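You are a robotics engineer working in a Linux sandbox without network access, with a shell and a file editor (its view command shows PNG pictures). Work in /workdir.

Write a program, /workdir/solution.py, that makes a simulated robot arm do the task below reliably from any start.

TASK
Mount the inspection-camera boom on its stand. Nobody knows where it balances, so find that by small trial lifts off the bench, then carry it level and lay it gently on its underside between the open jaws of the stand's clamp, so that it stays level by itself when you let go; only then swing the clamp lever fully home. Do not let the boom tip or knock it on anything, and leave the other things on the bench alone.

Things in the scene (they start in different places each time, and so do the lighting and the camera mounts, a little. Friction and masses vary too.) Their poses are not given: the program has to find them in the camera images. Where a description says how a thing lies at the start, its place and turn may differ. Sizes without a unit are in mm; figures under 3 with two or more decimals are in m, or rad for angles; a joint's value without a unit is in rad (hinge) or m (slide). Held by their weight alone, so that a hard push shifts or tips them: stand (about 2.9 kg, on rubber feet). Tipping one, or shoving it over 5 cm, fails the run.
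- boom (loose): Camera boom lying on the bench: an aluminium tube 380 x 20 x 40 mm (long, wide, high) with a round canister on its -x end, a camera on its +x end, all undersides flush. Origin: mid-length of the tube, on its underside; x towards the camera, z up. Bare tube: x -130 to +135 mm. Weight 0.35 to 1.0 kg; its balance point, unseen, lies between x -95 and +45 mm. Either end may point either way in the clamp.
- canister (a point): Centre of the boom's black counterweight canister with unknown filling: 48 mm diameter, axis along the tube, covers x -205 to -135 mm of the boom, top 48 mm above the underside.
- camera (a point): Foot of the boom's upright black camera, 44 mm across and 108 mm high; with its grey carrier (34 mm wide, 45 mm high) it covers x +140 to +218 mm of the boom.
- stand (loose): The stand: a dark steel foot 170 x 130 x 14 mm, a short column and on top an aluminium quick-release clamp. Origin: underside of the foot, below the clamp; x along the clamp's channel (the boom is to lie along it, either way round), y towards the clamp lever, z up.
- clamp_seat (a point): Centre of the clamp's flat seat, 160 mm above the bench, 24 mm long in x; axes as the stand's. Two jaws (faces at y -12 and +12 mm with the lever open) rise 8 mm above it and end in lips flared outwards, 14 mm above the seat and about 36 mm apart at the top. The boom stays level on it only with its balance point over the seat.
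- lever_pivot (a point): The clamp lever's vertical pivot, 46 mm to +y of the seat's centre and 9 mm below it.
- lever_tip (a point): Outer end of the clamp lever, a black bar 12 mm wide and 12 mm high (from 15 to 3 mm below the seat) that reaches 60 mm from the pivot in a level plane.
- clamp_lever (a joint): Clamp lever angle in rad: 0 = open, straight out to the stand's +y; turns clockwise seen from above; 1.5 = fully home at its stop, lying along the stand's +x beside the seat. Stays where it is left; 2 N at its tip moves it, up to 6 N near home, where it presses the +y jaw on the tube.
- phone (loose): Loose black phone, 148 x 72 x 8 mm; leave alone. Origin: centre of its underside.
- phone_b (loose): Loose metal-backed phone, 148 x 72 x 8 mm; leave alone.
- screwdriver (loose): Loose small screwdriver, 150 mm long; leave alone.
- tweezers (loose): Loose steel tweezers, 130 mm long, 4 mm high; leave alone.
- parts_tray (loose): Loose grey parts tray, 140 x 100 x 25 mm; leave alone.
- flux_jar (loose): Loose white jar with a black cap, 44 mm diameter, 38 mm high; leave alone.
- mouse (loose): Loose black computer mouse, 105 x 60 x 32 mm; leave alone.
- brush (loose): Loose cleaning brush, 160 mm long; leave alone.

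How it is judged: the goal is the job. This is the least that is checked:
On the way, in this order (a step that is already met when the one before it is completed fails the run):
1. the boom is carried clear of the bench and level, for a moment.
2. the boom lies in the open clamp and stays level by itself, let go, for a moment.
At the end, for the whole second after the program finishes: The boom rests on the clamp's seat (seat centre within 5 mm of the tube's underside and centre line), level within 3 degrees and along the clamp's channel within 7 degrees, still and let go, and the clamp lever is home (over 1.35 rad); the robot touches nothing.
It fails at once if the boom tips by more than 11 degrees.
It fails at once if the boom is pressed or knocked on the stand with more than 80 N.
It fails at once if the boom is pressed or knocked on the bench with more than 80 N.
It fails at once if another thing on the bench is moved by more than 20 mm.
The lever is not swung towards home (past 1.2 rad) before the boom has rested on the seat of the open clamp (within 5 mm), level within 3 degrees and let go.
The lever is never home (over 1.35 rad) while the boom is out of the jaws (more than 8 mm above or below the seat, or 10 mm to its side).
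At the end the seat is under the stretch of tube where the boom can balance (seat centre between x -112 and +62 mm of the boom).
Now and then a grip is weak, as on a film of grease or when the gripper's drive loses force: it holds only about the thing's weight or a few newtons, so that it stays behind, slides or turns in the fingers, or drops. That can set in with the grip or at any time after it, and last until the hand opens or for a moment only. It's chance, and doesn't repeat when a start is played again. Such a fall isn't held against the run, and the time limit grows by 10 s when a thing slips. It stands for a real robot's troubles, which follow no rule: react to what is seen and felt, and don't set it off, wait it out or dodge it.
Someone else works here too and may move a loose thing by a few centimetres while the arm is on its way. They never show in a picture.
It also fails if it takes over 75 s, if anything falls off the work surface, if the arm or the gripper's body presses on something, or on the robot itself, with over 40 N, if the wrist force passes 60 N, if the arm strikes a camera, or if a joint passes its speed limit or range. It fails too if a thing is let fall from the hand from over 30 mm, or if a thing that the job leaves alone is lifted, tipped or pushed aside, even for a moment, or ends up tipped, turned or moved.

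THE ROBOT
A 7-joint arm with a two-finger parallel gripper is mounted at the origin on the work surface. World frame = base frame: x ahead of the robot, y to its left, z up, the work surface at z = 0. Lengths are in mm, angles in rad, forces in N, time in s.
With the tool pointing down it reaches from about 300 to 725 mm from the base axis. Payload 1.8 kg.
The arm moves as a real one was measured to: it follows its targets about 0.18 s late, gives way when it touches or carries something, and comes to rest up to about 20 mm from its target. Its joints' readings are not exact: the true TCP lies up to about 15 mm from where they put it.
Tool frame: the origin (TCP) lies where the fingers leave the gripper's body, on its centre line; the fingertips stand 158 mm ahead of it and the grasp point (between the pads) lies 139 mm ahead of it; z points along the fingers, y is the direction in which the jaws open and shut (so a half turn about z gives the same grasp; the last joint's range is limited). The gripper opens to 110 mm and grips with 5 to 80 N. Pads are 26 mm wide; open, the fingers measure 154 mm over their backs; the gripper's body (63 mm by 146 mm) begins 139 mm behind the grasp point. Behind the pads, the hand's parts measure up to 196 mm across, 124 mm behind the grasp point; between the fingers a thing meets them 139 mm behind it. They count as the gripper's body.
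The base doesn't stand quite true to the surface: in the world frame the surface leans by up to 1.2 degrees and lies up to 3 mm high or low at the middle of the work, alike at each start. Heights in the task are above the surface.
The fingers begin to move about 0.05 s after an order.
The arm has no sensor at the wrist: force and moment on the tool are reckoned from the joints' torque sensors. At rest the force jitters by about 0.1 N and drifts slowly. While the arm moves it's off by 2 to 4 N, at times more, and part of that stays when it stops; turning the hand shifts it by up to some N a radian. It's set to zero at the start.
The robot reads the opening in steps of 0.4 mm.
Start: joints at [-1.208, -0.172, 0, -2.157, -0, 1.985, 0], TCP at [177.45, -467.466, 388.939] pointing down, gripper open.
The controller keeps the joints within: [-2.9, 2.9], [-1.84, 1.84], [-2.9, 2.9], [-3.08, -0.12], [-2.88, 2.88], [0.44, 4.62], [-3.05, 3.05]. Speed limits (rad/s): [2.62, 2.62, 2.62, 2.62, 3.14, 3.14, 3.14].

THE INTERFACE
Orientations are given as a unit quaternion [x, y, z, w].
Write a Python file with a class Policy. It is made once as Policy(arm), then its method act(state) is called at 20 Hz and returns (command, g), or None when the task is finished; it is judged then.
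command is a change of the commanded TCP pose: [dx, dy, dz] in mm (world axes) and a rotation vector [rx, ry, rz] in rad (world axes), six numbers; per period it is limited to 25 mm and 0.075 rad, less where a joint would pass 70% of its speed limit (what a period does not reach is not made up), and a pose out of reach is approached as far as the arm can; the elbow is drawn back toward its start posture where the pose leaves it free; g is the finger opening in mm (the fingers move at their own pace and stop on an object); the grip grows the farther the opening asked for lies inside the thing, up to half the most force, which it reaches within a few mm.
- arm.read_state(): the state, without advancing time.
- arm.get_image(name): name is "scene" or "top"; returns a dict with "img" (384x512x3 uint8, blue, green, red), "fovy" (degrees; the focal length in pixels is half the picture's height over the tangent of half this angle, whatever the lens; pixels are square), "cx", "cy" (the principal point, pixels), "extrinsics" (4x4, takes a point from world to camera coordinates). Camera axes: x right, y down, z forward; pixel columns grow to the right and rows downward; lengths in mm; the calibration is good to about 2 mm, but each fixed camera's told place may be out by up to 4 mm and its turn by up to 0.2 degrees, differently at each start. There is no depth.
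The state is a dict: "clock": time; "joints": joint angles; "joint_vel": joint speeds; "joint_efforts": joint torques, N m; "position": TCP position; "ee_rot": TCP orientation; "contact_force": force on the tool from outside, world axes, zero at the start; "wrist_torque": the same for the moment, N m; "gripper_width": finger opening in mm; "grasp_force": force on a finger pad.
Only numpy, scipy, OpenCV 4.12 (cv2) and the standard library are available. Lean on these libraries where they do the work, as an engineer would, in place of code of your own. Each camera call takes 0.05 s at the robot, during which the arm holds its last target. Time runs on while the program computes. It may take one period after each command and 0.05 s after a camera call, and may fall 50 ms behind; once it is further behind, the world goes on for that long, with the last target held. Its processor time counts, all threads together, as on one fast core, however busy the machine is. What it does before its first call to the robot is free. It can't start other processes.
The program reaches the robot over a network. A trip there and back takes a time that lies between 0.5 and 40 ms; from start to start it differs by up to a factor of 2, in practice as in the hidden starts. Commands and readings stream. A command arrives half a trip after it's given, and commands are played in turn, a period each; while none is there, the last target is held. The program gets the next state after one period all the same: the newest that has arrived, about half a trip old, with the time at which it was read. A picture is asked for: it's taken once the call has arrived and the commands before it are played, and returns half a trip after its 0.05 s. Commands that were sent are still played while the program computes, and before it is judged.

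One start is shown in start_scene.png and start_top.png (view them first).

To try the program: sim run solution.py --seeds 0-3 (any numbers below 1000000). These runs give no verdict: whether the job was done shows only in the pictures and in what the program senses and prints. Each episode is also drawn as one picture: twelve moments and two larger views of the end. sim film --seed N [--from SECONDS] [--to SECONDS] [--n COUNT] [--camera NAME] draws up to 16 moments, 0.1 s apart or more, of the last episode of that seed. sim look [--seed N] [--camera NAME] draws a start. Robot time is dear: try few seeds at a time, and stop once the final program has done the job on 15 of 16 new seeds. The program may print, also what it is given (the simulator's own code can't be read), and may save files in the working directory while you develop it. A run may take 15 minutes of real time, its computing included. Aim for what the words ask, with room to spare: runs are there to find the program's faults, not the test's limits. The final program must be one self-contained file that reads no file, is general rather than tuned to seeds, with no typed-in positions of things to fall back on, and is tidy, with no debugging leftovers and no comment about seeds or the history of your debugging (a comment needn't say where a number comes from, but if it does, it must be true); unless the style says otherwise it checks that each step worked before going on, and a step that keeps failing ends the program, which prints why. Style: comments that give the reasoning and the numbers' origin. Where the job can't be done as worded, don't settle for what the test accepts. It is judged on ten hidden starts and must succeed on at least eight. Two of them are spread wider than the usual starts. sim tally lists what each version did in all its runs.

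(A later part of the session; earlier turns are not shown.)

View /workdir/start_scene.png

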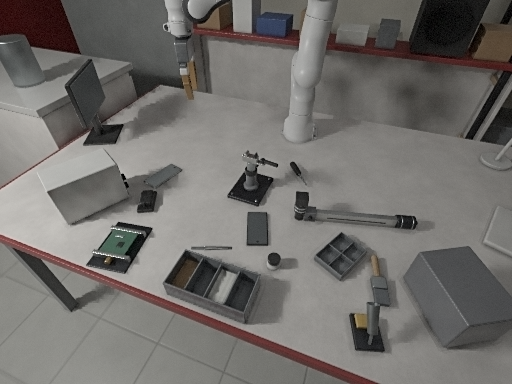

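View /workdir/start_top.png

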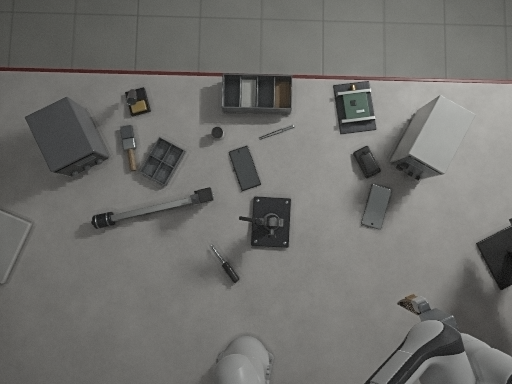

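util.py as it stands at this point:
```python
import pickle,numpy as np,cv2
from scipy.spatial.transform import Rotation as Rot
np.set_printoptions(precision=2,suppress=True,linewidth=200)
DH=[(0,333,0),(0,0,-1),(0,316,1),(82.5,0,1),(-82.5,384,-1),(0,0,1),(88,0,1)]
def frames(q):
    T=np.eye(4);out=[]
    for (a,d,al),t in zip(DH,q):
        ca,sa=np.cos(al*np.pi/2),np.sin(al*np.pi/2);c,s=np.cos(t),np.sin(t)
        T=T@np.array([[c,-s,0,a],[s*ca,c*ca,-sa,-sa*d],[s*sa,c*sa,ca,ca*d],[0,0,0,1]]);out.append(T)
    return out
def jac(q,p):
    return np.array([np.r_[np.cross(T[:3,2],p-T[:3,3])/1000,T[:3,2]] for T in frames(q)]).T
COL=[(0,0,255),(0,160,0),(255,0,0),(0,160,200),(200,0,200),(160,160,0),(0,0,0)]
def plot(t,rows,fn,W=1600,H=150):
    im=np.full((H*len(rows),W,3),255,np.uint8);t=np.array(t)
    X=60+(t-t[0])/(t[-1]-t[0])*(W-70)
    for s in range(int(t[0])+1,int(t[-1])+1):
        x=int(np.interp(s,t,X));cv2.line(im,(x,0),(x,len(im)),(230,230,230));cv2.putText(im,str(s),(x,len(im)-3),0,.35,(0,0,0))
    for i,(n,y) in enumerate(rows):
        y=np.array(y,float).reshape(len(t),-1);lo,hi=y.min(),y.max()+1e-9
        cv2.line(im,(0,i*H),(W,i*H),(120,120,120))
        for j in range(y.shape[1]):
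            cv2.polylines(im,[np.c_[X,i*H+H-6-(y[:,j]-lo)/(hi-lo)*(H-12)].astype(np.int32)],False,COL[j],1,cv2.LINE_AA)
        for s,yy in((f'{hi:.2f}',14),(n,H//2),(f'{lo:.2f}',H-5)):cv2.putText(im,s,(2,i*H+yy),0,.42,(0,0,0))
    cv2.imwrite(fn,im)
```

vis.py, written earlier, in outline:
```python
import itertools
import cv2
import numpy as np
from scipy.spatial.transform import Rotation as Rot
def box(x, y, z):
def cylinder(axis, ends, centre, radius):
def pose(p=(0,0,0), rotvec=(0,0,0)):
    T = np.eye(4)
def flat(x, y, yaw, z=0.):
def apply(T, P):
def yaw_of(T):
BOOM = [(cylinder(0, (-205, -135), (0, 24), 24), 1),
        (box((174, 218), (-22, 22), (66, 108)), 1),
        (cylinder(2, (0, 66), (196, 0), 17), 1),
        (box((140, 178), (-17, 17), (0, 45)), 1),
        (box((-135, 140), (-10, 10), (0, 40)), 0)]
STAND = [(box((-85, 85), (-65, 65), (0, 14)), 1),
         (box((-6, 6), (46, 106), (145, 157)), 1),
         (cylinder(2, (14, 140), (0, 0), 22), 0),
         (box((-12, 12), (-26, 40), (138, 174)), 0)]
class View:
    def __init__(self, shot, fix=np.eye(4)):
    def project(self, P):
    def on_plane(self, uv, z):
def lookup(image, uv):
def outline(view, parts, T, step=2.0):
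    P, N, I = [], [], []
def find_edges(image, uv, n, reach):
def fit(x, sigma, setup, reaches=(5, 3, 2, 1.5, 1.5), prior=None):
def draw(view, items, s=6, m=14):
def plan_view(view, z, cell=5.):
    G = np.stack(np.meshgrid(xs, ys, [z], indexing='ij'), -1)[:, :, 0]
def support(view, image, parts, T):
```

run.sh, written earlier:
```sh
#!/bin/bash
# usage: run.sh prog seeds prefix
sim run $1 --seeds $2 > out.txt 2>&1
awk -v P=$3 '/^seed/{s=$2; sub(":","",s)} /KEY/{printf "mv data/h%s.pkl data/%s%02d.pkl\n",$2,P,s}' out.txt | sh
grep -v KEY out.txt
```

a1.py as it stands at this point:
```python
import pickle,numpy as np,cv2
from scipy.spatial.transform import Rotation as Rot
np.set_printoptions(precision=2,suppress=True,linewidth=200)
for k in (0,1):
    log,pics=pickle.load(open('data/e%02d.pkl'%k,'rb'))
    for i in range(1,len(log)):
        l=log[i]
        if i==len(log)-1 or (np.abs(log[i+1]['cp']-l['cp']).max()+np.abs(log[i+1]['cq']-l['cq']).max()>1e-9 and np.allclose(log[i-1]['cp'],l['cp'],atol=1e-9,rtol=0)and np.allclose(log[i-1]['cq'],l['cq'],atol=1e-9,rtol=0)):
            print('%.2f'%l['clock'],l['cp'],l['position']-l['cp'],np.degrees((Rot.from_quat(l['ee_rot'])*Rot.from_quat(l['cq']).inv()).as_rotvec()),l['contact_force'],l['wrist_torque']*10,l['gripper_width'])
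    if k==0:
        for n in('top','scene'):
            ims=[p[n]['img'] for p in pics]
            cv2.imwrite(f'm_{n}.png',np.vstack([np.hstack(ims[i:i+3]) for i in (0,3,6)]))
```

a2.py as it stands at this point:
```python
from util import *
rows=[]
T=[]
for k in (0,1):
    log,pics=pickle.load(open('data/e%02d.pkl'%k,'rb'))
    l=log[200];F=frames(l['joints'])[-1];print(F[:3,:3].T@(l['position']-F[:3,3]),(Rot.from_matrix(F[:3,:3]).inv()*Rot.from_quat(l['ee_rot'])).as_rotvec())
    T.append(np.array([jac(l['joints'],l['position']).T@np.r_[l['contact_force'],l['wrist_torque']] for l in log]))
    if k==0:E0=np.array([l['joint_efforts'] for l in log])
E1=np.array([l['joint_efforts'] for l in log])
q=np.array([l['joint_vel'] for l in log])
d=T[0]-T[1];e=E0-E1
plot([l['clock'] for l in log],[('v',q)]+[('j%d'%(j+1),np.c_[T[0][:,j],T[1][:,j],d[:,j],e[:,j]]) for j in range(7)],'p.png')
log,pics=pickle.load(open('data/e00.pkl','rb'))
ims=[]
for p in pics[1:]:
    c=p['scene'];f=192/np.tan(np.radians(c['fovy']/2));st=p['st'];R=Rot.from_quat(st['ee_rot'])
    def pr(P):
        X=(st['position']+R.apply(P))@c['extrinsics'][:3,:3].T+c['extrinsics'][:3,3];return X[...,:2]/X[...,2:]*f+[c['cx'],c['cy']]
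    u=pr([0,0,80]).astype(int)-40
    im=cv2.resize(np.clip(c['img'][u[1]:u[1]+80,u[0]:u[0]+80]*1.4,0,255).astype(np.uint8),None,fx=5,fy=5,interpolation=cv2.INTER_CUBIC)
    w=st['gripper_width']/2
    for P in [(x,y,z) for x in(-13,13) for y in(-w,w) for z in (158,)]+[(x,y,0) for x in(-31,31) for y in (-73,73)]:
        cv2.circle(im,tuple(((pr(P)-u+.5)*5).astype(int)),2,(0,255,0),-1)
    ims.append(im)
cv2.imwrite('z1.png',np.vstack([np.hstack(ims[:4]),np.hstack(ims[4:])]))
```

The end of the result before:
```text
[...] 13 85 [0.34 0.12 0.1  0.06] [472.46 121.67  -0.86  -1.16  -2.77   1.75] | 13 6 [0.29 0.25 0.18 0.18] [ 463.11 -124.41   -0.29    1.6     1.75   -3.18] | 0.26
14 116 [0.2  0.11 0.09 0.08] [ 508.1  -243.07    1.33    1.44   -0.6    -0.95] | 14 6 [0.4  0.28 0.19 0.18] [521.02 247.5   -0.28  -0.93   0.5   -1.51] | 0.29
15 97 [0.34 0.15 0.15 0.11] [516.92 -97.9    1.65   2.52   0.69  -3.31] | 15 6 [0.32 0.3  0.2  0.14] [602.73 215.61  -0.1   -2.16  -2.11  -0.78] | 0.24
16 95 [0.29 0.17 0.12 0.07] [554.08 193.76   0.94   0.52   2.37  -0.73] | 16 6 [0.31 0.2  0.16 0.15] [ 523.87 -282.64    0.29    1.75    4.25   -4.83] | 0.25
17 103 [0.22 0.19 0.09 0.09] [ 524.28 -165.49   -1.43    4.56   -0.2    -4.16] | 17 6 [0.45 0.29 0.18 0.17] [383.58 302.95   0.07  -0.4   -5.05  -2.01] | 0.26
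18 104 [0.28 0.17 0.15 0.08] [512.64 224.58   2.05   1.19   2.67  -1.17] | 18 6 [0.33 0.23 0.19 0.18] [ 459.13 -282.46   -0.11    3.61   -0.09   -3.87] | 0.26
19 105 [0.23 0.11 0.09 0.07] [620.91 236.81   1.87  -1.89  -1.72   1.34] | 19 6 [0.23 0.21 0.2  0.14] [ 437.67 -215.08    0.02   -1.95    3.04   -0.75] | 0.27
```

```bash
cd /workdir; cat > t2.py <<'E'
from util import *
from vis import *
res=pickle.load(open('poses.pkl','rb'))
def tile(ims,w,h,n):
    o=[]
    for im in ims:
        c=np.zeros((h,w,3),np.uint8);im=im[:h,:w];c[:im.shape[0],:im.shape[1]]=im;o.append(c)
    return np.vstack([np.hstack(o[i:i+n]) for i in range(0,len(o),n)])
a=[];b=[]
for k in (0,6,17):
    d=pickle.load(open('data/g%02d.pkl'%k,'rb'));V=[View(d[n][0]) for n in('top','scene')]
    for i,v in enumerate(V):
        x=res[k][0];a.append(draw(v,[(BOOM,flat(x[0]+i*x[3],x[1]+i*x[4],x[2],i*x[5]))],6,6))
        x=res[k][1];b.append(draw(v,[(STAND,flat(x[0]+i*x[3],x[1]+i*x[4],x[2],i*x[5]))],7,6))
cv2.imwrite('z1.png',tile(a,860,300,2));cv2.imwrite('z2.png',tile(b,540,540,3))
E
python3 t2.py
```

View /workdir/z1.png

View /workdir/z2.png

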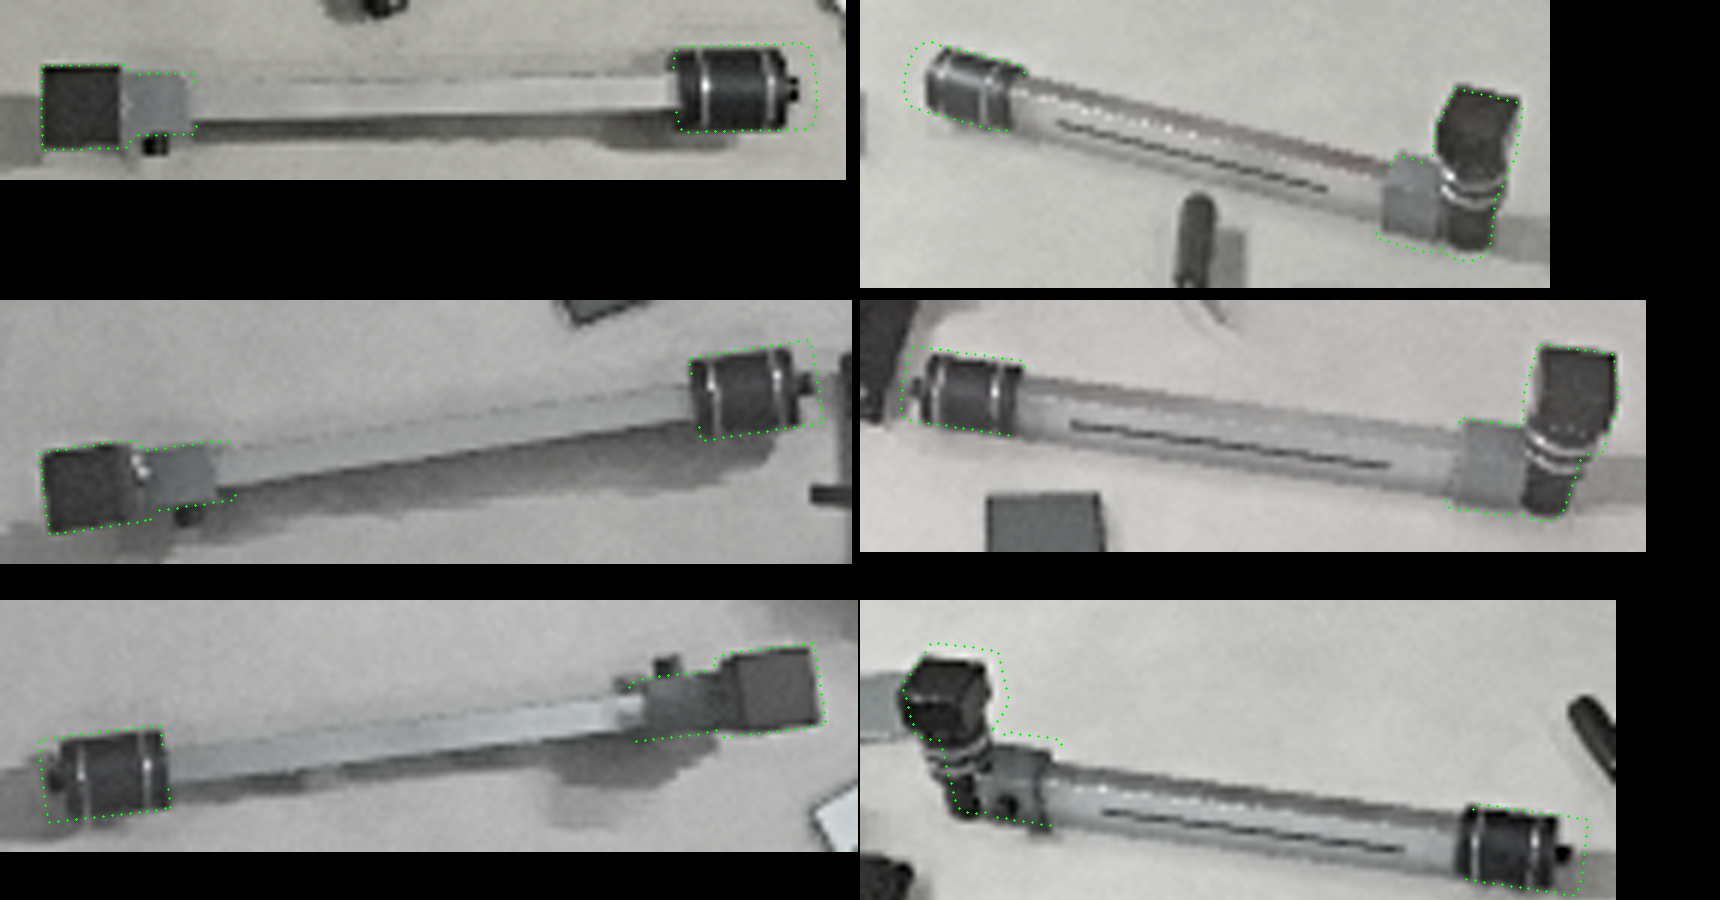

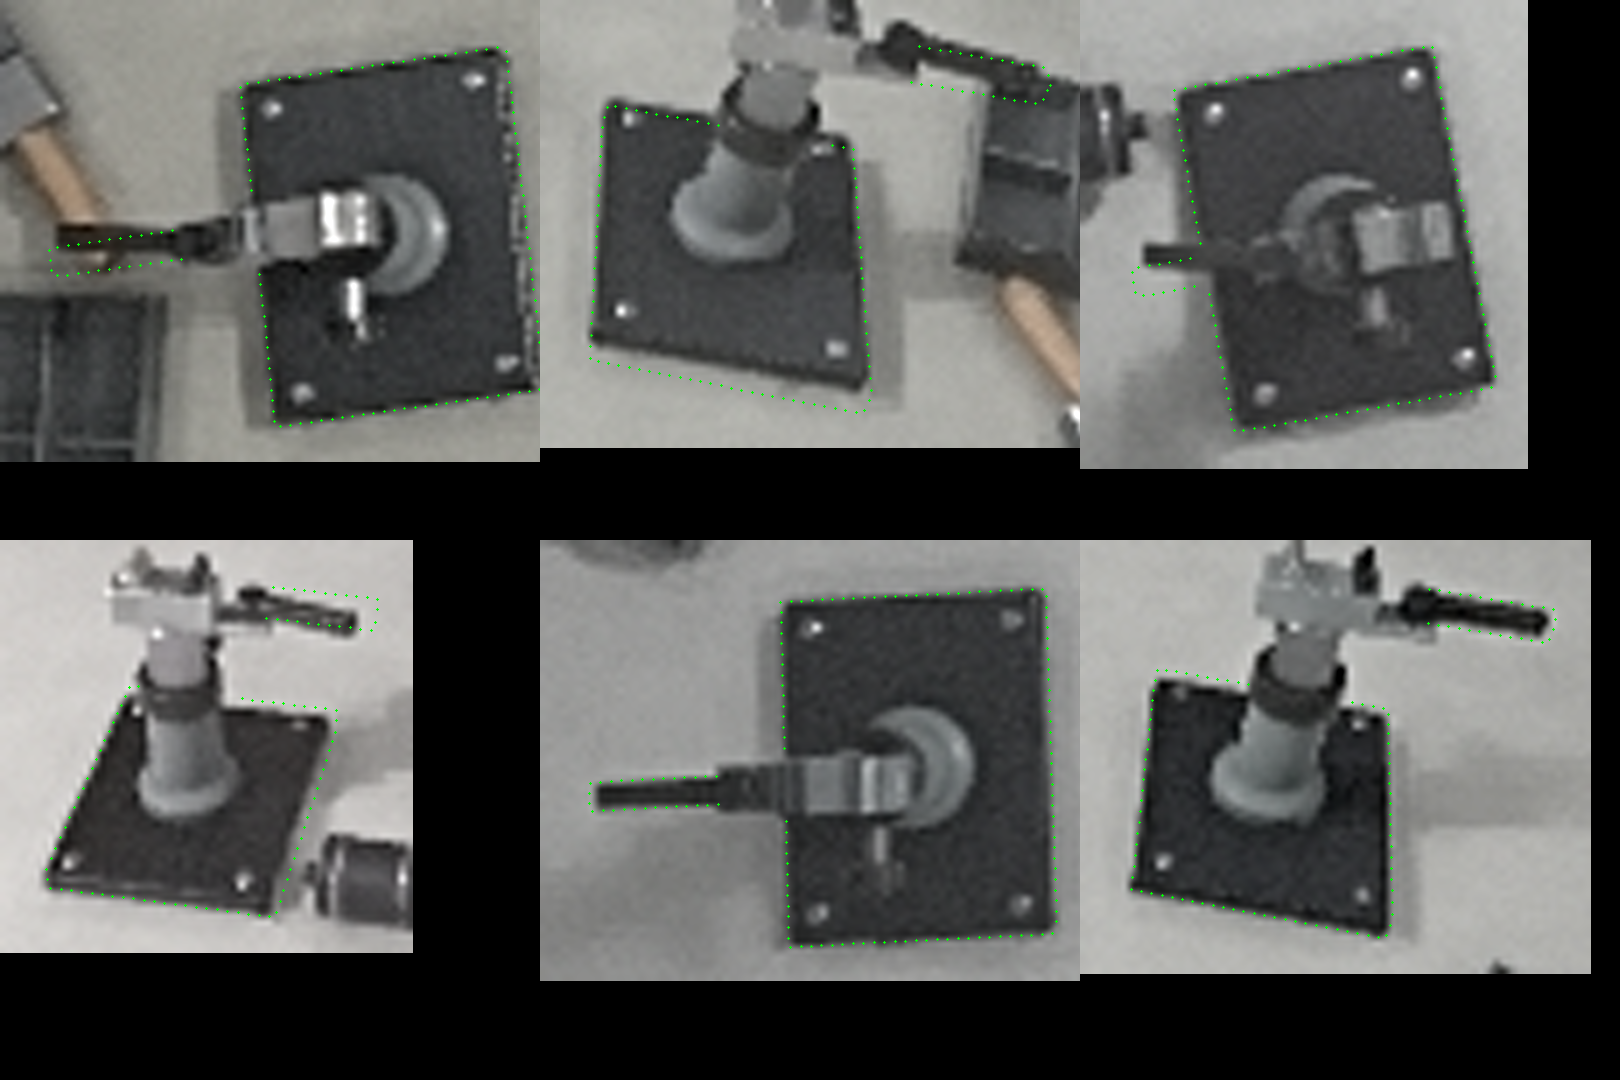

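```bash
cd /workdir; cat > t3.py <<'E'
from util import *
from vis import *
for k in (0,1,3):
    d=pickle.load(open('data/g%02d.pkl'%k,'rb'))
    im=np.mean([x['img'] for x in d['top']],0);r=im[...,2]-im[...,1]
    xs=[x for x in range(5,507,4) if not 205<x<305];ys=[]
    for x in xs:
        c=r[65:100,x-1:x+2].mean(1);j=c.argmax();s=np.arange(max(j-4,0),min(j+5,35));w=np.clip(c[s]-5,0,None);ys.append(65+(s*w).sum()/w.sum())
    p=np.polyfit((np.array(xs)-256)/256,ys,2);print(k,p,np.std(np.polyval(p,(np.array(xs)-256)/256)-ys))
    im=np.mean([x['img'] for x in d['scene']],0);r=im[...,2]-im[...,1]
    xs=[x for x in range(5,340,4) if not 155<x<260];ys=[]
    for x in xs:
        y0=int(238+x*.39)-22;c=r[y0:y0+44,x];j=c.argmax();s=np.arange(max(j-7,0),min(j+8,len(c)));w=np.clip(c[s]-5,0,None);ys.append(y0+(s*w).sum()/w.sum())
    p=np.polyfit((np.array(xs)-170)/170,ys,2);print(k,p,np.std(np.polyval(p,(np.array(xs)-170)/170)-ys))
E
python3 t3.py
```

```text
0 [ 0.01 -0.63 81.78] 0.09718635955685637
0 [ -0.    70.08 301.72] 0.08363119218283371
1 [ 0.07 -4.89 86.14] 0.07990683103388518
1 [ -0.05  61.66 310.27] 0.06595596569944102
3 [-0.03  4.7  77.58] 0.05111093857501325
3 [ -0.16  65.41 298.56] 0.11915517815385138
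```

```bash
cd /workdir; cat > t4.py <<'E'
from util import *
from vis import *
import sys
res=pickle.load(open('poses.pkl','rb'))
G=dict(z0=(0,5),ax=(0,.02),ay=(0,.02),bias=(0,.5),c0=(-200,5),c1=(-135,5),cr=(24,.01),h0=(174,3),h1=(218,.01),hw=(22,3),hz0=(66,9),hz1=(108,.01),lr=(15,4),lx=(196,3),k0=(140,4),kw=(17,2),kz=(45,3),fx=(85,2),fy=(65,2),f0=(0,3),f1=(14,3),lt=(106,2),lw=(6,1),lh=(6,1),lz=(151,1),fs=(0,1e-5),ft=(0,1e-5))
for a in sys.argv[1:]: G[a]=(G[a][0],.05)
names=list(G);g=np.array([G[n][0] for n in names],float);gs=np.array([G[n][1] for n in names]);g0=g.copy()
def model(g,lev):
    p=dict(zip(names,g))
    B=[(cylinder(0,(p['c0'],p['c1']),(0,24),p['cr']),1),(box((p['h0'],p['h1']),(-p['hw'],p['hw']),(p['hz0'],p['hz1'])),1),(cylinder(2,(0,66),(p['lx'],0),p['lr']),1),(box((p['k0'],178),(-p['kw'],p['kw']),(0,p['kz'])),1),BOOM[4]]
    S=[(box((-p['fx'],p['fx']),(-p['fy'],p['fy']),(p['f0'],p['f1'])),1),(apply(flat(0,46,-lev),box((-p['lw'],p['lw']),(0,p['lt']-46),(p['lz']-p['lh'],p['lz']+p['lh']))),1),STAND[2],(box((-12,12),(-26,56),(138,174)),0)]
    return B,S,p
ks=[k for k in range(20) if k not in(5,8)]
shots={k:pickle.load(open('data/g%02d.pkl'%k,'rb')) for k in ks}
V={k:[View(dict(shots[k][n][0],img=np.mean([s['img'] for s in shots[k][n]],0))) for n in('top','scene')] for k in ks}
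X={k:np.r_[res[k][0][:3],res[k][1][:3],.08,np.zeros(12)] for k in ks}
xs=np.r_[20,20,.1,20,20,.1,.1,[2.5]*3,[.0015]*3,[2.5]*3,[.0015]*3]
def proj(k,g,x,W):
    B,S,p=model(g,x[6]);Tb=pose((500,0,p['z0']),(p['ax'],p['ay'],0))@pose((-500,0,0));out=[]
    for i,v in enumerate(V[k]):
        Fx=np.linalg.inv(v.E)@pose(x[7+6*i:10+6*i],x[10+6*i:13+6*i])@v.E
        for parts,y in((B,x[:3]),(S,x[3:6])):
            T=Fx@Tb@flat(*y)
            if W is None: out.append((v,parts,T))
            else:
                w,n=W[len(out)];uv=v.project(apply(T,w@np.vstack([a for a,_ in parts])));uv=(uv-v.c)*(1+p[('ft','fs')[i]])+v.c
                out.append((uv*n).sum(1)+p['bias'])
    return out if W is None else np.concatenate(out)
def bary(parts,P,I):
    w=np.zeros((len(P),sum(len(a) for a,_ in parts)));o=0
    for j,(a,_) in enumerate(parts):
        m=I==j
        if m.any(): w[m,o:o+len(a)]=np.c_[P[m],np.ones(m.sum())]@np.linalg.pinv(np.c_[a,np.ones(len(a))])
        o+=len(a)
    return w
for reach in (5,5,4,4,3,3,2,2,1.5,1.5,1.5):
    ng=len(g);n=ng+19*len(ks);H=np.eye(n);b=np.zeros(n);b[:ng]=-(g-g0)/gs;rr=[]
    for q,k in enumerate(ks):
        x=X[k];W=[];tg=[];ww=[]
        for v,parts,T in proj(k,g,x,None):
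            P,N,I=outline(v,parts,T);uv=v.project(apply(T,P));f=g[-1] if v is V[k][0] else g[-2];uv=(uv-v.c)*(1+f)+v.c+g[3]*N
            off,w=find_edges(v.light,uv,N,reach);W.append((bary(parts,P,I),N));tg.append(off);ww.append(w)
        r=np.concatenate(tg);u=np.concatenate(ww)/(1+(r/(.4*reach))**2)**2*4;e0=proj(k,g,x,W)
        J=np.array([proj(k,g+1e-3*d,x,W)-e0 for d in np.diag(gs)]+[proj(k,g,x+1e-3*d,W)-e0 for d in np.diag(xs)]).T*1e3
        i=np.r_[np.arange(ng),ng+19*q+np.arange(19)];H[np.ix_(i,i)]+=J.T@(J*u[:,None]);b[i]+=J.T@(u*r);b[i[-12:]]-=x[7:]/xs[7:];rr.append(u.mean()/4)
    d=np.linalg.solve(H,b);g+=d[:ng]*gs
    for q,k in enumerate(ks):X[k]+=d[ng+19*q:ng+19*q+19]*xs
    print(reach,np.mean(rr))
sd=np.sqrt(np.diag(np.linalg.inv(H)))[:ng]*gs
print({n:(round(float(a),4),round(float(s),4)) for n,a,s in zip(names,g,sd)})
for k in ks: print(k,X[k]*np.where(xs==.0015,1000,1))
pickle.dump((g,X),open('bundle.pkl','wb'))
exec(open('t2.py').read().split("res=")[1].split('\n',1)[1].split('a=[]')[0])
a=[];b=[]
for k in (0,6,17):
    for j,(v,parts,T) in enumerate(proj(k,g,X[k],None)):
        v.img=v.img.astype(np.uint8);(b if j%2 else a).append(draw(v,[(parts,T)],6+j%2,6))
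cv2.imwrite('z1.png',tile(a,860,300,2));cv2.imwrite('z2.png',tile(b,540,540,3))
E
python3 t4.py; python3 t4.py fs ft | grep z0
```

```text
5 0.6266228128364655
5 0.7993912418716054
4 0.8028156478592453
4 0.8112807352431026
3 0.7867054435348321
3 0.7889956721843484
2 0.7392219552953369
2 0.7424904341629815
1.5 0.6986544590663325
1.5 0.6999551729145792
1.5 0.7004344542537297
{'z0': (-3.6934, 1.0514), 'ax': (0.0199, 0.0006), 'ay': (-0.0005, 0.0013), 'bias': (-0.2956, 0.025), 'c0': (-194.3743, 0.4404), 'c1': (-135.0183, 0.4714), 'cr': (24.0, 0.01), 'h0': (175.3521, 0.2965), 'h1': (217.9999, 0.01), 'hw': (21.536, 0.1362), 'hz0': (80.0204, 0.668), 'hz1': (107.9992, 0.01), 'lr': (16.6843, 0.2355), 'lx': (196.6875, 0.3348), 'k0': (140.683, 0.5335), 'kw': (17.0264, 0.2497), 'kz': (45.1658, 0.5316), 'fx': (85.8892, 0.1269), 'fy': (65.4998, 0.1135), 'f0': (2.5623, 0.3331), 'f1': (11.2498, 0.3674), 'lt': (105.2112, 0.2732), 'lw': (6.2138, 0.1486), 'lh': (4.1784, 0.1992), 'lz': (151.6224, 0.316), 'fs': (-0.0, 0.0), 'ft': (0.0, 0.0)}
0 [ 431.42 -155.68    1.59  469.25  323.02    0.14    0.19   -0.5    -2.71   -1.24    1.16   -0.27    1.03    0.49   -4.74   -0.91    1.57    0.19   -1.48]
1 [ 445.84  169.11   -1.12  414.09 -129.81   -0.06    0.01   -2.      1.33   -1.98   -0.73   -0.88    0.27   -2.41    0.97   -0.2    -0.45   -0.92   -0.31]
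2 [ 463.28 -106.62    0.48  581.06  203.03   -0.26    0.14    0.55   -3.39   -1.33    1.74   -0.02    0.48    1.63   -0.1     3.72   -0.35    0.27   -0.3 ]
3 [ 483.23  112.95    1.14  496.7  -249.22   -0.2     0.03    0.72    0.03    0.44    0.07    0.29   -0.04    0.68   -0.04   -0.35    0.02    0.09    0.24]
4 [ 539.52  136.88   -2.17  531.05 -266.88    0.25    0.11    0.52    0.65    1.46   -0.22    0.3     1.77    0.3    -1.87   -2.41    0.28   -0.62   -1.86]
6 [ 469.99   85.81    1.73  448.32 -212.39    0.19    0.2     0.42    1.17   -1.23   -0.5     0.39    0.     -0.02    0.47   -1.41   -0.07   -0.08    0.02]
7 [ 547.03 -286.32    1.53  419.4   175.85   -0.26    0.08    0.87   -0.52    0.93    0.5     0.39   -0.63    1.01   -0.63   -0.13    0.7     0.49    0.75]
9 [ 456.1   287.44    1.42  609.83 -286.88    0.24    0.07    0.15   -2.27    0.61    1.11    0.37    1.25    1.03   -1.97    1.05    0.57    0.02   -1.53]
10 [ 439.52  172.97    1.92  513.85 -324.08    0.29    0.16    0.88    0.76    0.44   -0.42    0.37    0.22    0.59    0.49   -0.89   -0.18    0.13   -0.23]
11 [ 391.24 -159.72    0.55  592.36  187.92   -0.22    0.13   -0.78   -0.73   -0.73    0.11   -0.47    0.06   -0.47    0.93    2.01   -0.15   -0.47    0.28]
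12 [523.55 310.17  -1.42 426.91 -82.76  -0.23   0.16  -0.7   -0.06   0.03   0.3   -0.    -0.08  -0.64   1.63   1.92  -0.16  -0.59   0.48]
13 [ 469.19  121.81   -0.86  460.69 -125.23   -0.3     0.2    -0.32   -1.83   -2.46    0.62   -0.09   -0.29    0.24   -1.72    0.63    0.46    0.11    0.42]
14 [ 509.07 -239.65    1.33  521.2   247.33   -0.27    0.05   -0.5    -0.      0.35   -0.12   -0.17   -0.25   -0.47    0.2     0.45   -0.04   -0.07    0.25]
15 [515.72 -95.86   1.64 601.57 214.58  -0.09   0.2   -0.61  -0.83  -1.09   0.31  -0.32   0.07  -0.38   0.55   1.67  -0.34  -0.37   0.17]
16 [ 552.59  195.5     0.94  521.6  -283.39    0.29    0.1     2.3     0.48   -0.2     0.07    1.06   -0.14    2.01    2.84    0.75   -0.66    0.92   -0.06]
17 [ 527.   -168.83   -1.43  386.1   300.57    0.07    0.     -2.24    1.74    1.64   -0.84   -0.76    0.41   -2.62    1.81    0.49   -0.76   -0.87   -0.7 ]
18 [ 513.26  227.09    2.04  458.31 -284.29   -0.1     0.07    0.44    0.2     0.96    0.02    0.31   -0.34    0.38    1.67    1.12   -0.31   -0.03    0.69]
19 [ 619.52  237.04    1.87  434.9  -217.46    0.03    0.19   -0.97   -1.54    0.81    0.8    -0.4    -0.35   -0.34   -2.08    0.65    1.06    0.09    0.31]
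{'z0': (-3.6667, 1.0539), 'ax': (0.0199, 0.0006), 'ay': (-0.0007, 0.0013), 'bias': (-0.2484, 0.0327), 'c0': (-196.8327, 1.0892), 'c1': (-137.3321, 1.0766), 'cr': (23.9999, 0.01), 'h0': (175.3184, 0.2987), 'h1': (217.9999, 0.01), 'hw': (21.5914, 0.1369), 'hz0': (80.413, 0.6786), 'hz1': (107.9994, 0.01), 'lr': (16.7706, 0.2425), 'lx': (196.671, 0.3435), 'k0': (140.5508, 0.5406), 'kw': (17.0688, 0.2477), 'kz': (45.0218, 0.5399), 'fx': (86.2955, 0.2126), 'fy': (65.76, 0.1592), 'f0': (2.2726, 0.35), 'f1': (11.0168, 0.3879), 'lt': (105.6349, 0.3339), 'lw': (6.108, 0.1561), 'lh': (4.1031, 0.2025), 'lz': (152.2714, 0.4118), 'fs': (-0.0075, 0.0029), 'ft': (-0.0065, 0.0029)}
```

```bash
cd /workdir; cat > t5.py <<'E'
from util import *
from vis import *
from scipy.optimize import minimize
g,X=pickle.load(open('bundle.pkl','rb'))
def fingers(w,p=(12,13,2,21,36,36,38)):
    a,b,t0,t1,t2,t3,z3=p
    prof=[(a,0,158),(a,t0,158),((2*a+b)/3,t1,118),(b,t2,75),(b,t3,z3),(b,0,z3)]
    return [(np.array([(sx*x,s*(w/2+y),z) for x,y,z in prof for sx in(-1,1)]),1) for s in(-1,1)]
def hand(st):return pose(st['position'],Rot.from_quat(st['ee_rot']).as_rotvec())
def views(k,a,b):return [View(s,pose(X[k][7+6*i:10+6*i],X[k][10+6*i:13+6*i])) for i,s in enumerate((a,b))]
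ims=[]
for k in X:
    d=pickle.load(open('data/g%02d.pkl'%k,'rb'));V=views(k,d['top'][0],d['scene'][0]);T=hand(d['st']);F=fingers(110)
    x,u,ids,_=fit((0,0,0),(10,10,10),lambda x:[(v,v.plain,F,pose(x)@T) for v in V])
    print(k,x,[u[ids[:,0]==i].mean() for i in(0,1)])
    if k<2: ims+=[draw(v,[(F,pose(x)@T)],7,8) for v in V]
for k in (0,1):
    log,pics=pickle.load(open('data/e%02d.pkl'%k,'rb'))
    for p in pics:
        v=views(k,p['top'],p['scene'])[1];T=hand(p['st']);F=fingers(p['st']['gripper_width'])
        x,u,ids,_=fit((0,0,0),(10,10,10),lambda x:[(v,v.plain,F,pose(x)@T)]);print(k,T[:3,3],x,u.mean())
        if k==0 and p is not pics[0]: ims.append(draw(v,[(F,pose(x)@T)],7,8))
exec(open('t2.py').read().split("res=")[1].split('\n',1)[1].split('a=[]')[0])
cv2.imwrite('z1.png',tile(ims,420,420,4))
E
python3 t5.py
```

View /workdir/z1.png

```text
0 [ 5.95  6.46 -2.57] [np.float64(0.027252590503510456), np.float64(0.07110935543272463)]
1 [ 3.98  1.88 -1.14] [np.float64(0.03849820460898415), np.float64(0.0537081811837088)]
2 [-2.67  3.06  0.07] [np.float64(0.011621674420143611), np.float64(0.12219495504135526)]
3 [ 1.24  2.61 -2.43] [np.float64(0.0164649310857784), np.float64(0.10419411155004417)]
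4 [-0.77  2.91 -0.73] [np.float64(0.009079768223244567), np.float64(0.07488522497474857)]
6 [-0.26  0.56 -0.4 ] [np.float64(0.0), np.float64(0.12705602217571263)]
7 [ 5.89  5.77 -1.26] [np.float64(0.02089520733756553), np.float64(0.06609522483329136)]
9 [ 2.09  5.81 -3.41] [np.float64(0.01757825606753799), np.float64(0.10148889342671069)]
10 [-1.38  3.97 -1.59] [np.float64(5.913273692880867e-05), np.float64(0.10950495974154624)]
11 [5.14 4.48 0.87] [np.float64(0.05183923977412615), np.float64(0.2055697409776305)]
12 [ 6.59  7.58 -1.81] [np.float64(0.03454853115717278), np.float64(0.041963578730197904)]
13 [-1.8   2.09  0.21] [np.float64(0.0002667919605164718), np.float64(0.10640338912847136)]
14 [ 1.57  1.97 -0.7 ] [np.float64(0.01607406619916336), np.float64(0.03963911555885069)]
15 [ 0.52  1.4  -1.78] [np.float64(0.0025705974296352588), np.float64(0.0636912527447184)]
16 [ 7.42  5.33 -1.13] [np.float64(0.0444290311760484), np.float64(0.07977087177120444)]
17 [-2.23  3.87 -0.62] [np.float64(0.00015654493553105253), np.float64(0.12759632934509374)]
18 [ 2.44 -0.46 -0.63] [np.float64(0.04770061381093761), np.float64(0.06614853395063007)]
19 [-1.81  4.44 -0.5 ] [np.float64(0.01165334774813991), np.float64(0.08360269138894509)]
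0 [ 177.74 -468.17  384.01] [-1.91  2.83  0.08] 0.08566634347080311
0 [ 481.04 -297.99  391.37] [-2.26  6.67 -2.18] 0.09720946844052258
0 [ 481.02 -300.52  376.71] [-4.3   5.52  0.52] 0.06786648147277365
0 [504.66   0.07 374.4 ] [-2.16  8.26 -0.8 ] 0.09631978238317457
0 [503.99   1.6  374.35] [-2.69  8.7  -0.2 ] 0.12220055968485818
0 [478.31 298.4  372.03] [-2.1   5.17  2.14] 0.1524792274065642
0 [478.74 298.06 372.08] [1.13 6.1  1.81] 0.15714009717303046
0 [619.66  99.72 371.8 ] [-0.5   9.82 -1.12] 0.07693936542805892
0 [403.15  98.5  375.92] [-0.67  8.17 -0.61] 0.09826203553181109
1 [ 177.74 -468.17  384.01] [-2.83  4.81 -0.2 ] 0.0735732989903677
1 [ 481.04 -297.99  391.37] [-3.76  8.44 -1.17] 0.17557601947991422
1 [ 481.02 -300.52  376.71] [-6.64  7.8   1.63] 0.1610371831710532
1 [504.66   0.07 374.4 ] [-4.2  10.99  1.46] 0.20916372191625068
1 [503.99   1.6  374.35] [-3.66 11.54 -0.4 ] 0.18376805285678108
1 [478.31 298.39 372.03] [-1.97  7.56  2.86] 0.16432504982122964
1 [478.74 298.06 372.08] [0.13 6.46 4.32] 0.2113635900975805
1 [619.66  99.73 371.79] [ 4.4   5.63 -5.39] 0.08821049106977658
1 [403.15  98.5  375.91] [ 1.71  2.64 -2.68] 0.09599355871997402
```

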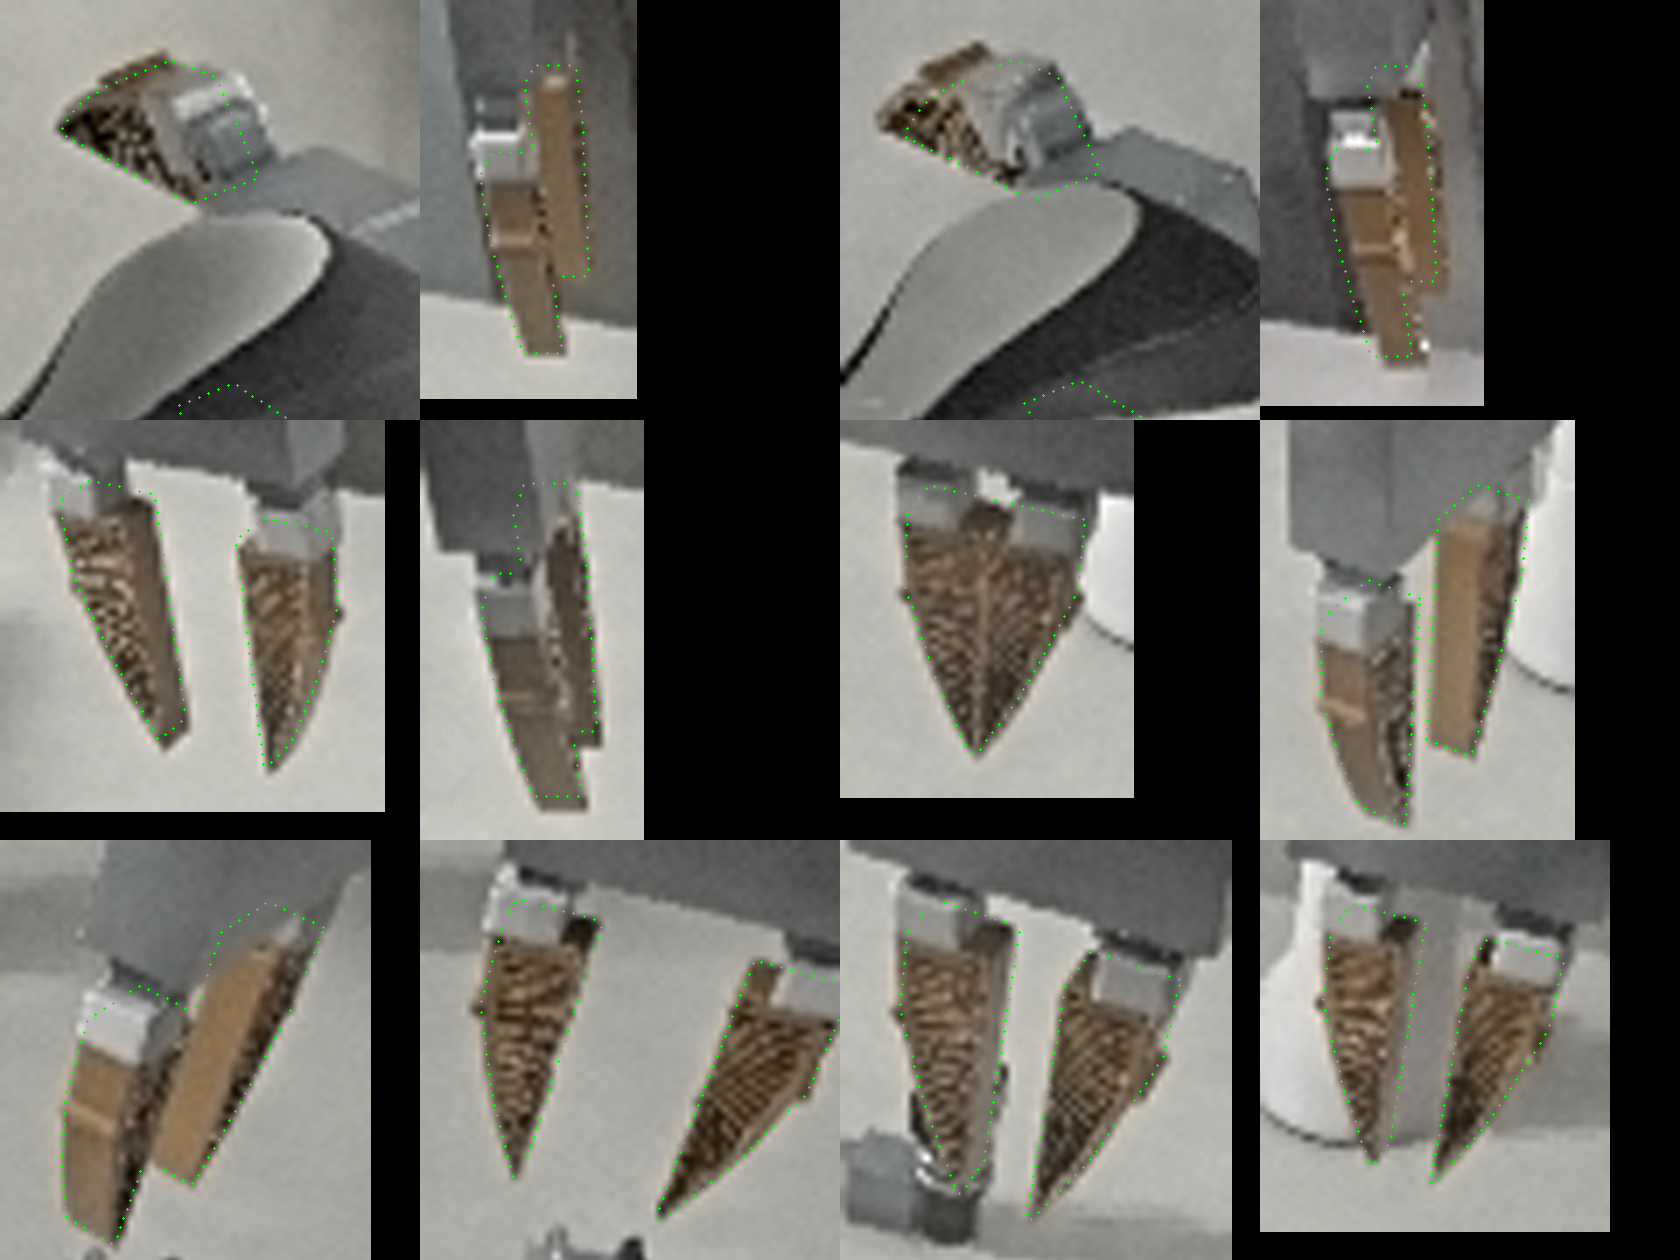

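```bash
cd /workdir; cat > exp2.py <<'E'
import numpy as np, pickle
from scipy.spatial.transform import Rotation as Rot
def down(y,tx=0,ty=0): return Rot.from_rotvec((tx,ty,0))*Rot.from_euler('z',y)*Rot.from_euler('x',np.pi)
class Policy:
    def __init__(s, arm):
        s.arm=arm; s.gen=s.main(); s.log=[]; s.pics=[]; s.g=110
        s.p=np.array([177.45,-467.466,388.939]); s.R=down(-1.208)
    def act(s, st):
        s.st=st; s.log.append(dict(st,cp=s.p.copy(),cq=s.R.as_quat(),g=s.g))
        c=next(s.gen,None)
        if c is None:
            k='%d'%abs(s.pics[0]['top']['extrinsics'][0,3]*1000)
            pickle.dump((s.log,s.pics),open('/workdir/data/h%s.pkl'%k,'wb')); print('KEY',k); return None
        return c,s.g
    def go(s,p,R):
        p=p-R.apply((0,0,158))
        p0,R0=s.p.copy(),s.R; w=(R*R0.inv()).as_rotvec(); n=int(20*max(1,np.linalg.norm(w)*1.6,np.linalg.norm(p-p0)/200)); a0=0
        for i in range(1,n+1):
            t=i/n; a=t**3*(10-15*t+6*t*t); d=(np.array(p)-p0)*(a-a0); r=w*(a-a0); a0=a
            s.p=s.p+d; s.R=Rot.from_rotvec(r)*s.R
            yield np.r_[d,r]
    def wait(s,T):
        for i in range(int(T*20)): yield np.zeros(6)
    def pic(s): s.pics.append(dict(st=s.st,top=s.arm.get_image('top'),scene=s.arm.get_image('scene')))
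    def main(s):
        s.pic(); s.g=60
        for p,a in [((400,-330,230),(0,.4,0)),((600,-250,230),(0,0,-.6)),((600,-200,230),(-.6,0,0)),((450,-100,230),(-1.2,0,0)),((580,0,230),(-1.2,0,-.7)),((580,0,230),(0,0,-.7)),((450,0,230),(0,.7,0)),((400,100,230),(.8,0,0)),((450,100,230),(0,-.7,0)),((630,200,230),(0,0,0)),((620,250,230),(.8,0,-.6)),((400,330,230),(1.2,-.3,0)),((380,350,230),(0,0,0))]:
            yield from s.go(np.array(p),down(*a)); yield from s.wait(.7); s.pic()
E
./run.sh exp2.py 2-4 e; cat > t6.py <<'E'
from util import *
from vis import *
log,pics=pickle.load(open('data/e02.pkl','rb'));ims=[]
for p in pics[1:9]:
  for n in('top','scene'):
    v=View(p[n]);st=p['st'];u=v.project(st['position']+Rot.from_quat(st['ee_rot']).apply((0,0,100))).astype(int)-32
    s=np.s_[u[1]:u[1]+64,u[0]:u[0]+64]
    ims.append(cv2.resize(np.vstack([v.img[s],cv2.cvtColor(np.clip(200+v.plain[s]*200,0,255).astype(np.uint8),cv2.COLOR_GRAY2BGR)]),None,fx=3,fy=3))
cv2.imwrite('z1.png',np.vstack([np.hstack(ims[:8]),np.hstack(ims[8:])]))
E
python3 t6.py
```

View /workdir/z1.png

```text
seed 2: ran (31.05 s)
  peaks (forces smoothed over 0.04 s; joint_speed as a share of its limit): {'wrist_N': 2.19, 'joint_speed': 0.62}
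  printed:
seed 3: ran (31.02 s)
  peaks (forces smoothed over 0.04 s; joint_speed as a share of its limit): {'wrist_N': 2.19, 'joint_speed': 0.62}; upsets: ['boom was moved 25 mm at 9.2 s']
  printed:
seed 4: ran (31.03 s)
  peaks (forces smoothed over 0.04 s; joint_speed as a share of its limit): {'wrist_N': 2.19, 'joint_speed': 0.62}
  printed:
seed 2 drawn, picture: /workdir/pics/film_27_2.png
seed 3 drawn, picture: /workdir/pics/film_27_3.png
seed 4 drawn, picture: /workdir/pics/film_27_4.png
3 run
```

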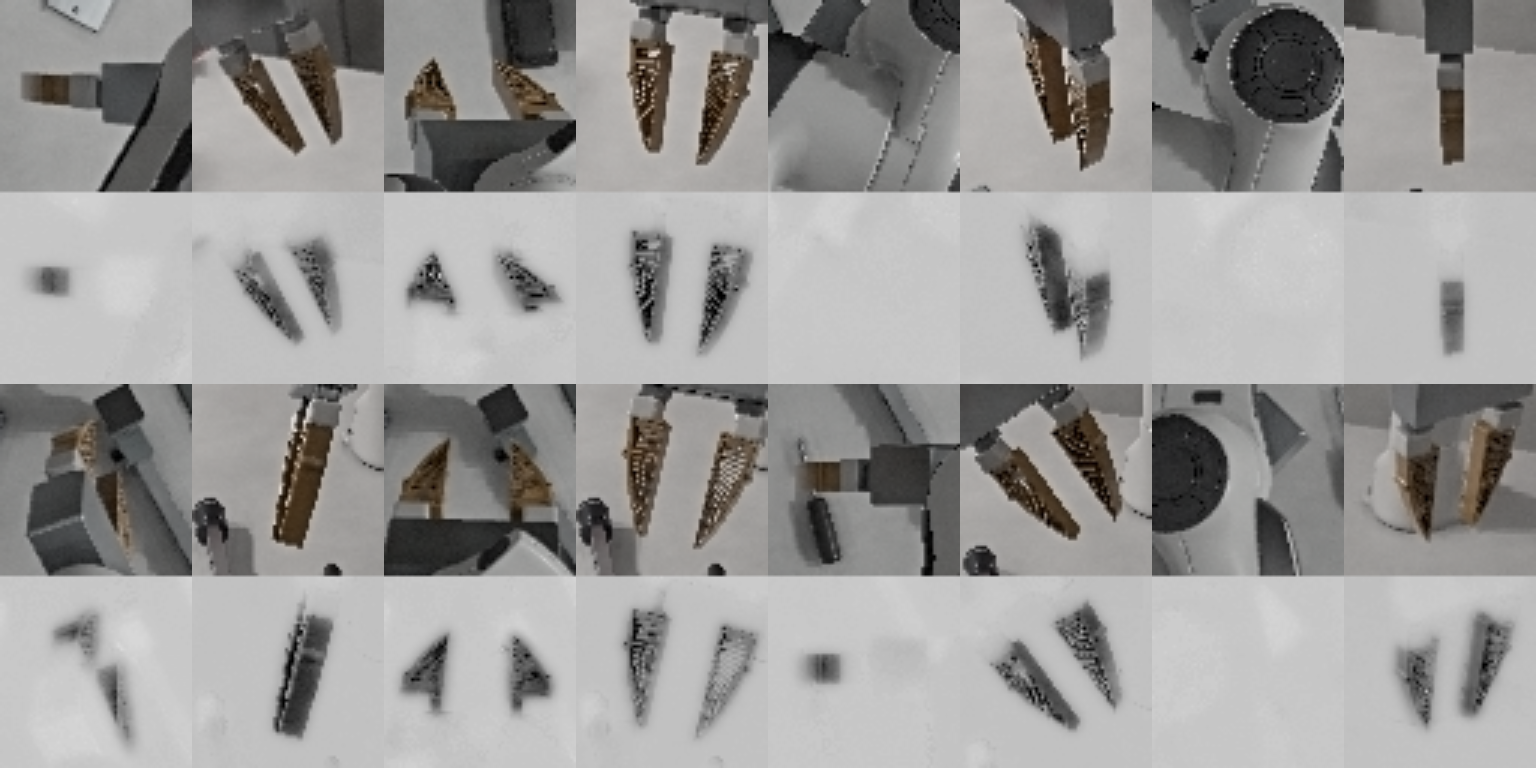

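```bash
cd /workdir; cat > t7.py <<'E'
from util import *
from vis import *
import sys
exec(open('t4.py').read().split("def bary")[1].split('for reach')[0].join(("def bary","")))
_,X=pickle.load(open('bundle.pkl','rb'))
def fingers(w,p):
    a,b,t0,t1,t2,t3,gap,L=p
    prof=[(a,0,L),(a,t0,L),((a+b)/2,t1,118),(b,t2,82),(b,t3,50),(b,0,50)]
    return [(np.array([(sx*x,s*(w/2+gap+y),z) for x,y,z in prof for sx in(-1,1)]),1) for s in(-1,1)]
def hand(q):return frames(q)[-1]@pose((0,0,190.5))
def run(ks,free,show=False):
    g=np.r_[np.zeros(7),12,13,2,21,34,36,0,158,0,0,0,np.zeros(12*len(ks))] if free else np.r_[np.zeros(7),G[7:15],0,0,0,np.zeros(12*len(ks))]
    gs=np.r_[[.01]*7,np.array([2,2,2,3,3,3,1,.01])*(1 if free else 1e-3),[.01]*3,np.tile(np.r_[[1.5]*3,[.001]*3],2*len(ks))];g0=g.copy()
    obs=[]
    for j,k in enumerate(ks):
        for p in pickle.load(open('data/e%02d.pkl'%k,'rb'))[1]:
            for i,n in enumerate(('top','scene')):
                v=View(p[n],pose(X[k][7+6*i:10+6*i],X[k][10+6*i:13+6*i]));im=v.img.astype(np.float32);v.ch=(im[...,2]-im[...,0])/25;v.fi=v.light-v.ch
                obs.append((v,18+12*j+6*i,p['st'],k,n))
    def geo(o,g):
        v,j,st=o[:3];return fingers(st['gripper_width'],g[7:15]),np.linalg.inv(v.E)@pose(g[j:j+3],g[j+3:j+6])@v.E@pose(g[15:18])@hand(st['joints']+g[:7])
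    for reach in(5,4,3,2,2,1.5,1.5,1.5):
        H=np.eye(len(g));b=-(g-g0)/gs;out=[]
        for o in obs:
            v=o[0];F,T=geo(o,g);P,N,I=outline(v,F,T);m=P[:,2]>56;P,N,I=P[m],N[m],I[m];uv=v.project(apply(T,P))-.3*N
            r,w=find_edges(v.fi,uv,N,reach);w*=lookup(v.ch,(uv+(r[:,None]-1.5)*N)[None])[0]>.6;u=w/(1+(r/(.4*reach))**2)**2*2;W=bary(F,P,I)
            def f(g):
                F,T=geo(o,g);return (v.project(apply(T,W@np.vstack([a for a,_ in F])))*N).sum(1)
            idx=np.r_[np.arange(18),o[1]+np.arange(6)];e=f(g);J=np.array([f(g+1e-3*np.diag(gs)[i])-e for i in idx]).T*1e3
            H[np.ix_(idx,idx)]+=J.T@(J*u[:,None]);b[idx]+=J.T@(u*r);out.append((u.mean()/2,*np.linalg.solve(N.T@(N*u[:,None])+np.eye(2),N.T@(u*r))))
        g+=np.linalg.solve(H,b)*gs
    print(ks,g[:7]*1000,g[7:18],'+-',(np.sqrt(np.diag(np.linalg.inv(H)))*gs)[:7]*1000)
    out=np.array(out);m=out[:,0]>.15;print(' n',m.sum(),'quality',out[m,0].mean(),'rms px',out[m,1:].std(0))
    for o in obs[2:20:4] if False else OB: print('   ',apply(hand(o+g[:7]),(0,0,158))-apply(hand(o),(0,0,158)),end='')
    print()
    return g
OB=[p['st']['joints'] for p in pickle.load(open('data/e00.pkl','rb'))[1][1::2]]
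G=run([0,1,2,3,4],True)
for k in range(5):run([k],False)
E
python3 t7.py
```

```text
[0, 1, 2, 3, 4] [  2.06   4.99   5.26  -4.11  18.03  -5.75 -10.11] [ 12.47  13.72   1.65  21.39  35.22  37.34   0.04 158.    -0.     0.    -0.  ] +- [2.16 1.36 2.21 1.01 0.54 0.89 1.56]
 n 81 quality 0.5687564578264979 rms px [0.09 0.09]
    [ 1.38 10.28 -5.13]    [-4.38  8.76 -4.8 ]    [-8.68  5.59 -5.03]    [-5.81  9.   -5.68]
[0] [ 5.25  4.41  2.47 -6.8  12.44 -2.03 -4.88] [ 12.47  13.72   1.65  21.39  35.22  37.34   0.04 158.     0.     0.    -0.  ] +- [6.18 4.38 5.59 4.99 4.12 6.16 5.17]
 n 9 quality 0.5825643960415184 rms px [0.04 0.14]
    [ 0.82  8.96 -5.81]    [-4.22  7.36 -5.45]    [-7.8   4.51 -5.72]    [-5.33  7.62 -6.24]
[1] [ 4.79  2.84  5.53 -8.8  13.63 -2.59 -5.89] [ 12.47  13.72   1.65  21.39  35.22  37.34   0.04 158.    -0.     0.    -0.  ] +- [6.1  4.2  5.49 4.89 3.94 6.07 4.83]
 n 9 quality 0.6277808030002069 rms px [0.07 0.09]
    [ 1.   10.95 -5.92]    [-5.15  8.88 -5.67]    [-9.5   5.54 -5.82]    [-6.5   9.47 -6.29]
[2] [ 2.79  7.01  4.79 -1.17 17.62 -7.16 -7.76] [ 12.47  13.72   1.65  21.39  35.22  37.34   0.04 158.    -0.     0.     0.  ] +- [3.76 2.57 3.85 1.92 0.98 1.58 2.99]
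 n 21 quality 0.5297467952111926 rms px [0.08 0.08]
    [ 1.87 10.06 -4.99]    [-3.81  8.86 -4.55]    [-8.27  5.95 -4.89]    [-5.35  9.13 -5.66]
[3] [ 4.37  4.2   3.46 -3.32 17.44 -5.8  -8.51] [ 12.47  13.72   1.65  21.39  35.22  37.34   0.04 158.     0.    -0.    -0.  ] +- [3.59 2.43 3.68 1.75 0.91 1.46 2.85]
 n 22 quality 0.5734341796762265 rms px [0.1  0.08]
    [ 1.76 10.16 -4.33]    [-3.95  8.87 -4.04]    [-8.38  5.89 -4.25]    [-5.43  9.21 -4.79]
[4] [ 2.3   4.27  4.54 -4.49 17.99 -6.67 -7.81] [ 12.47  13.72   1.65  21.39  35.22  37.34   0.04 158.    -0.     0.     0.  ] +- [3.8  2.56 3.93 1.82 1.01 1.52 2.91]
 n 22 quality 0.5365901121874623 rms px [0.07 0.1 ]
    [ 0.89 10.24 -4.99]    [-4.78  8.51 -4.68]    [-8.86  5.14 -4.89]    [-6.14  8.64 -5.48]
```

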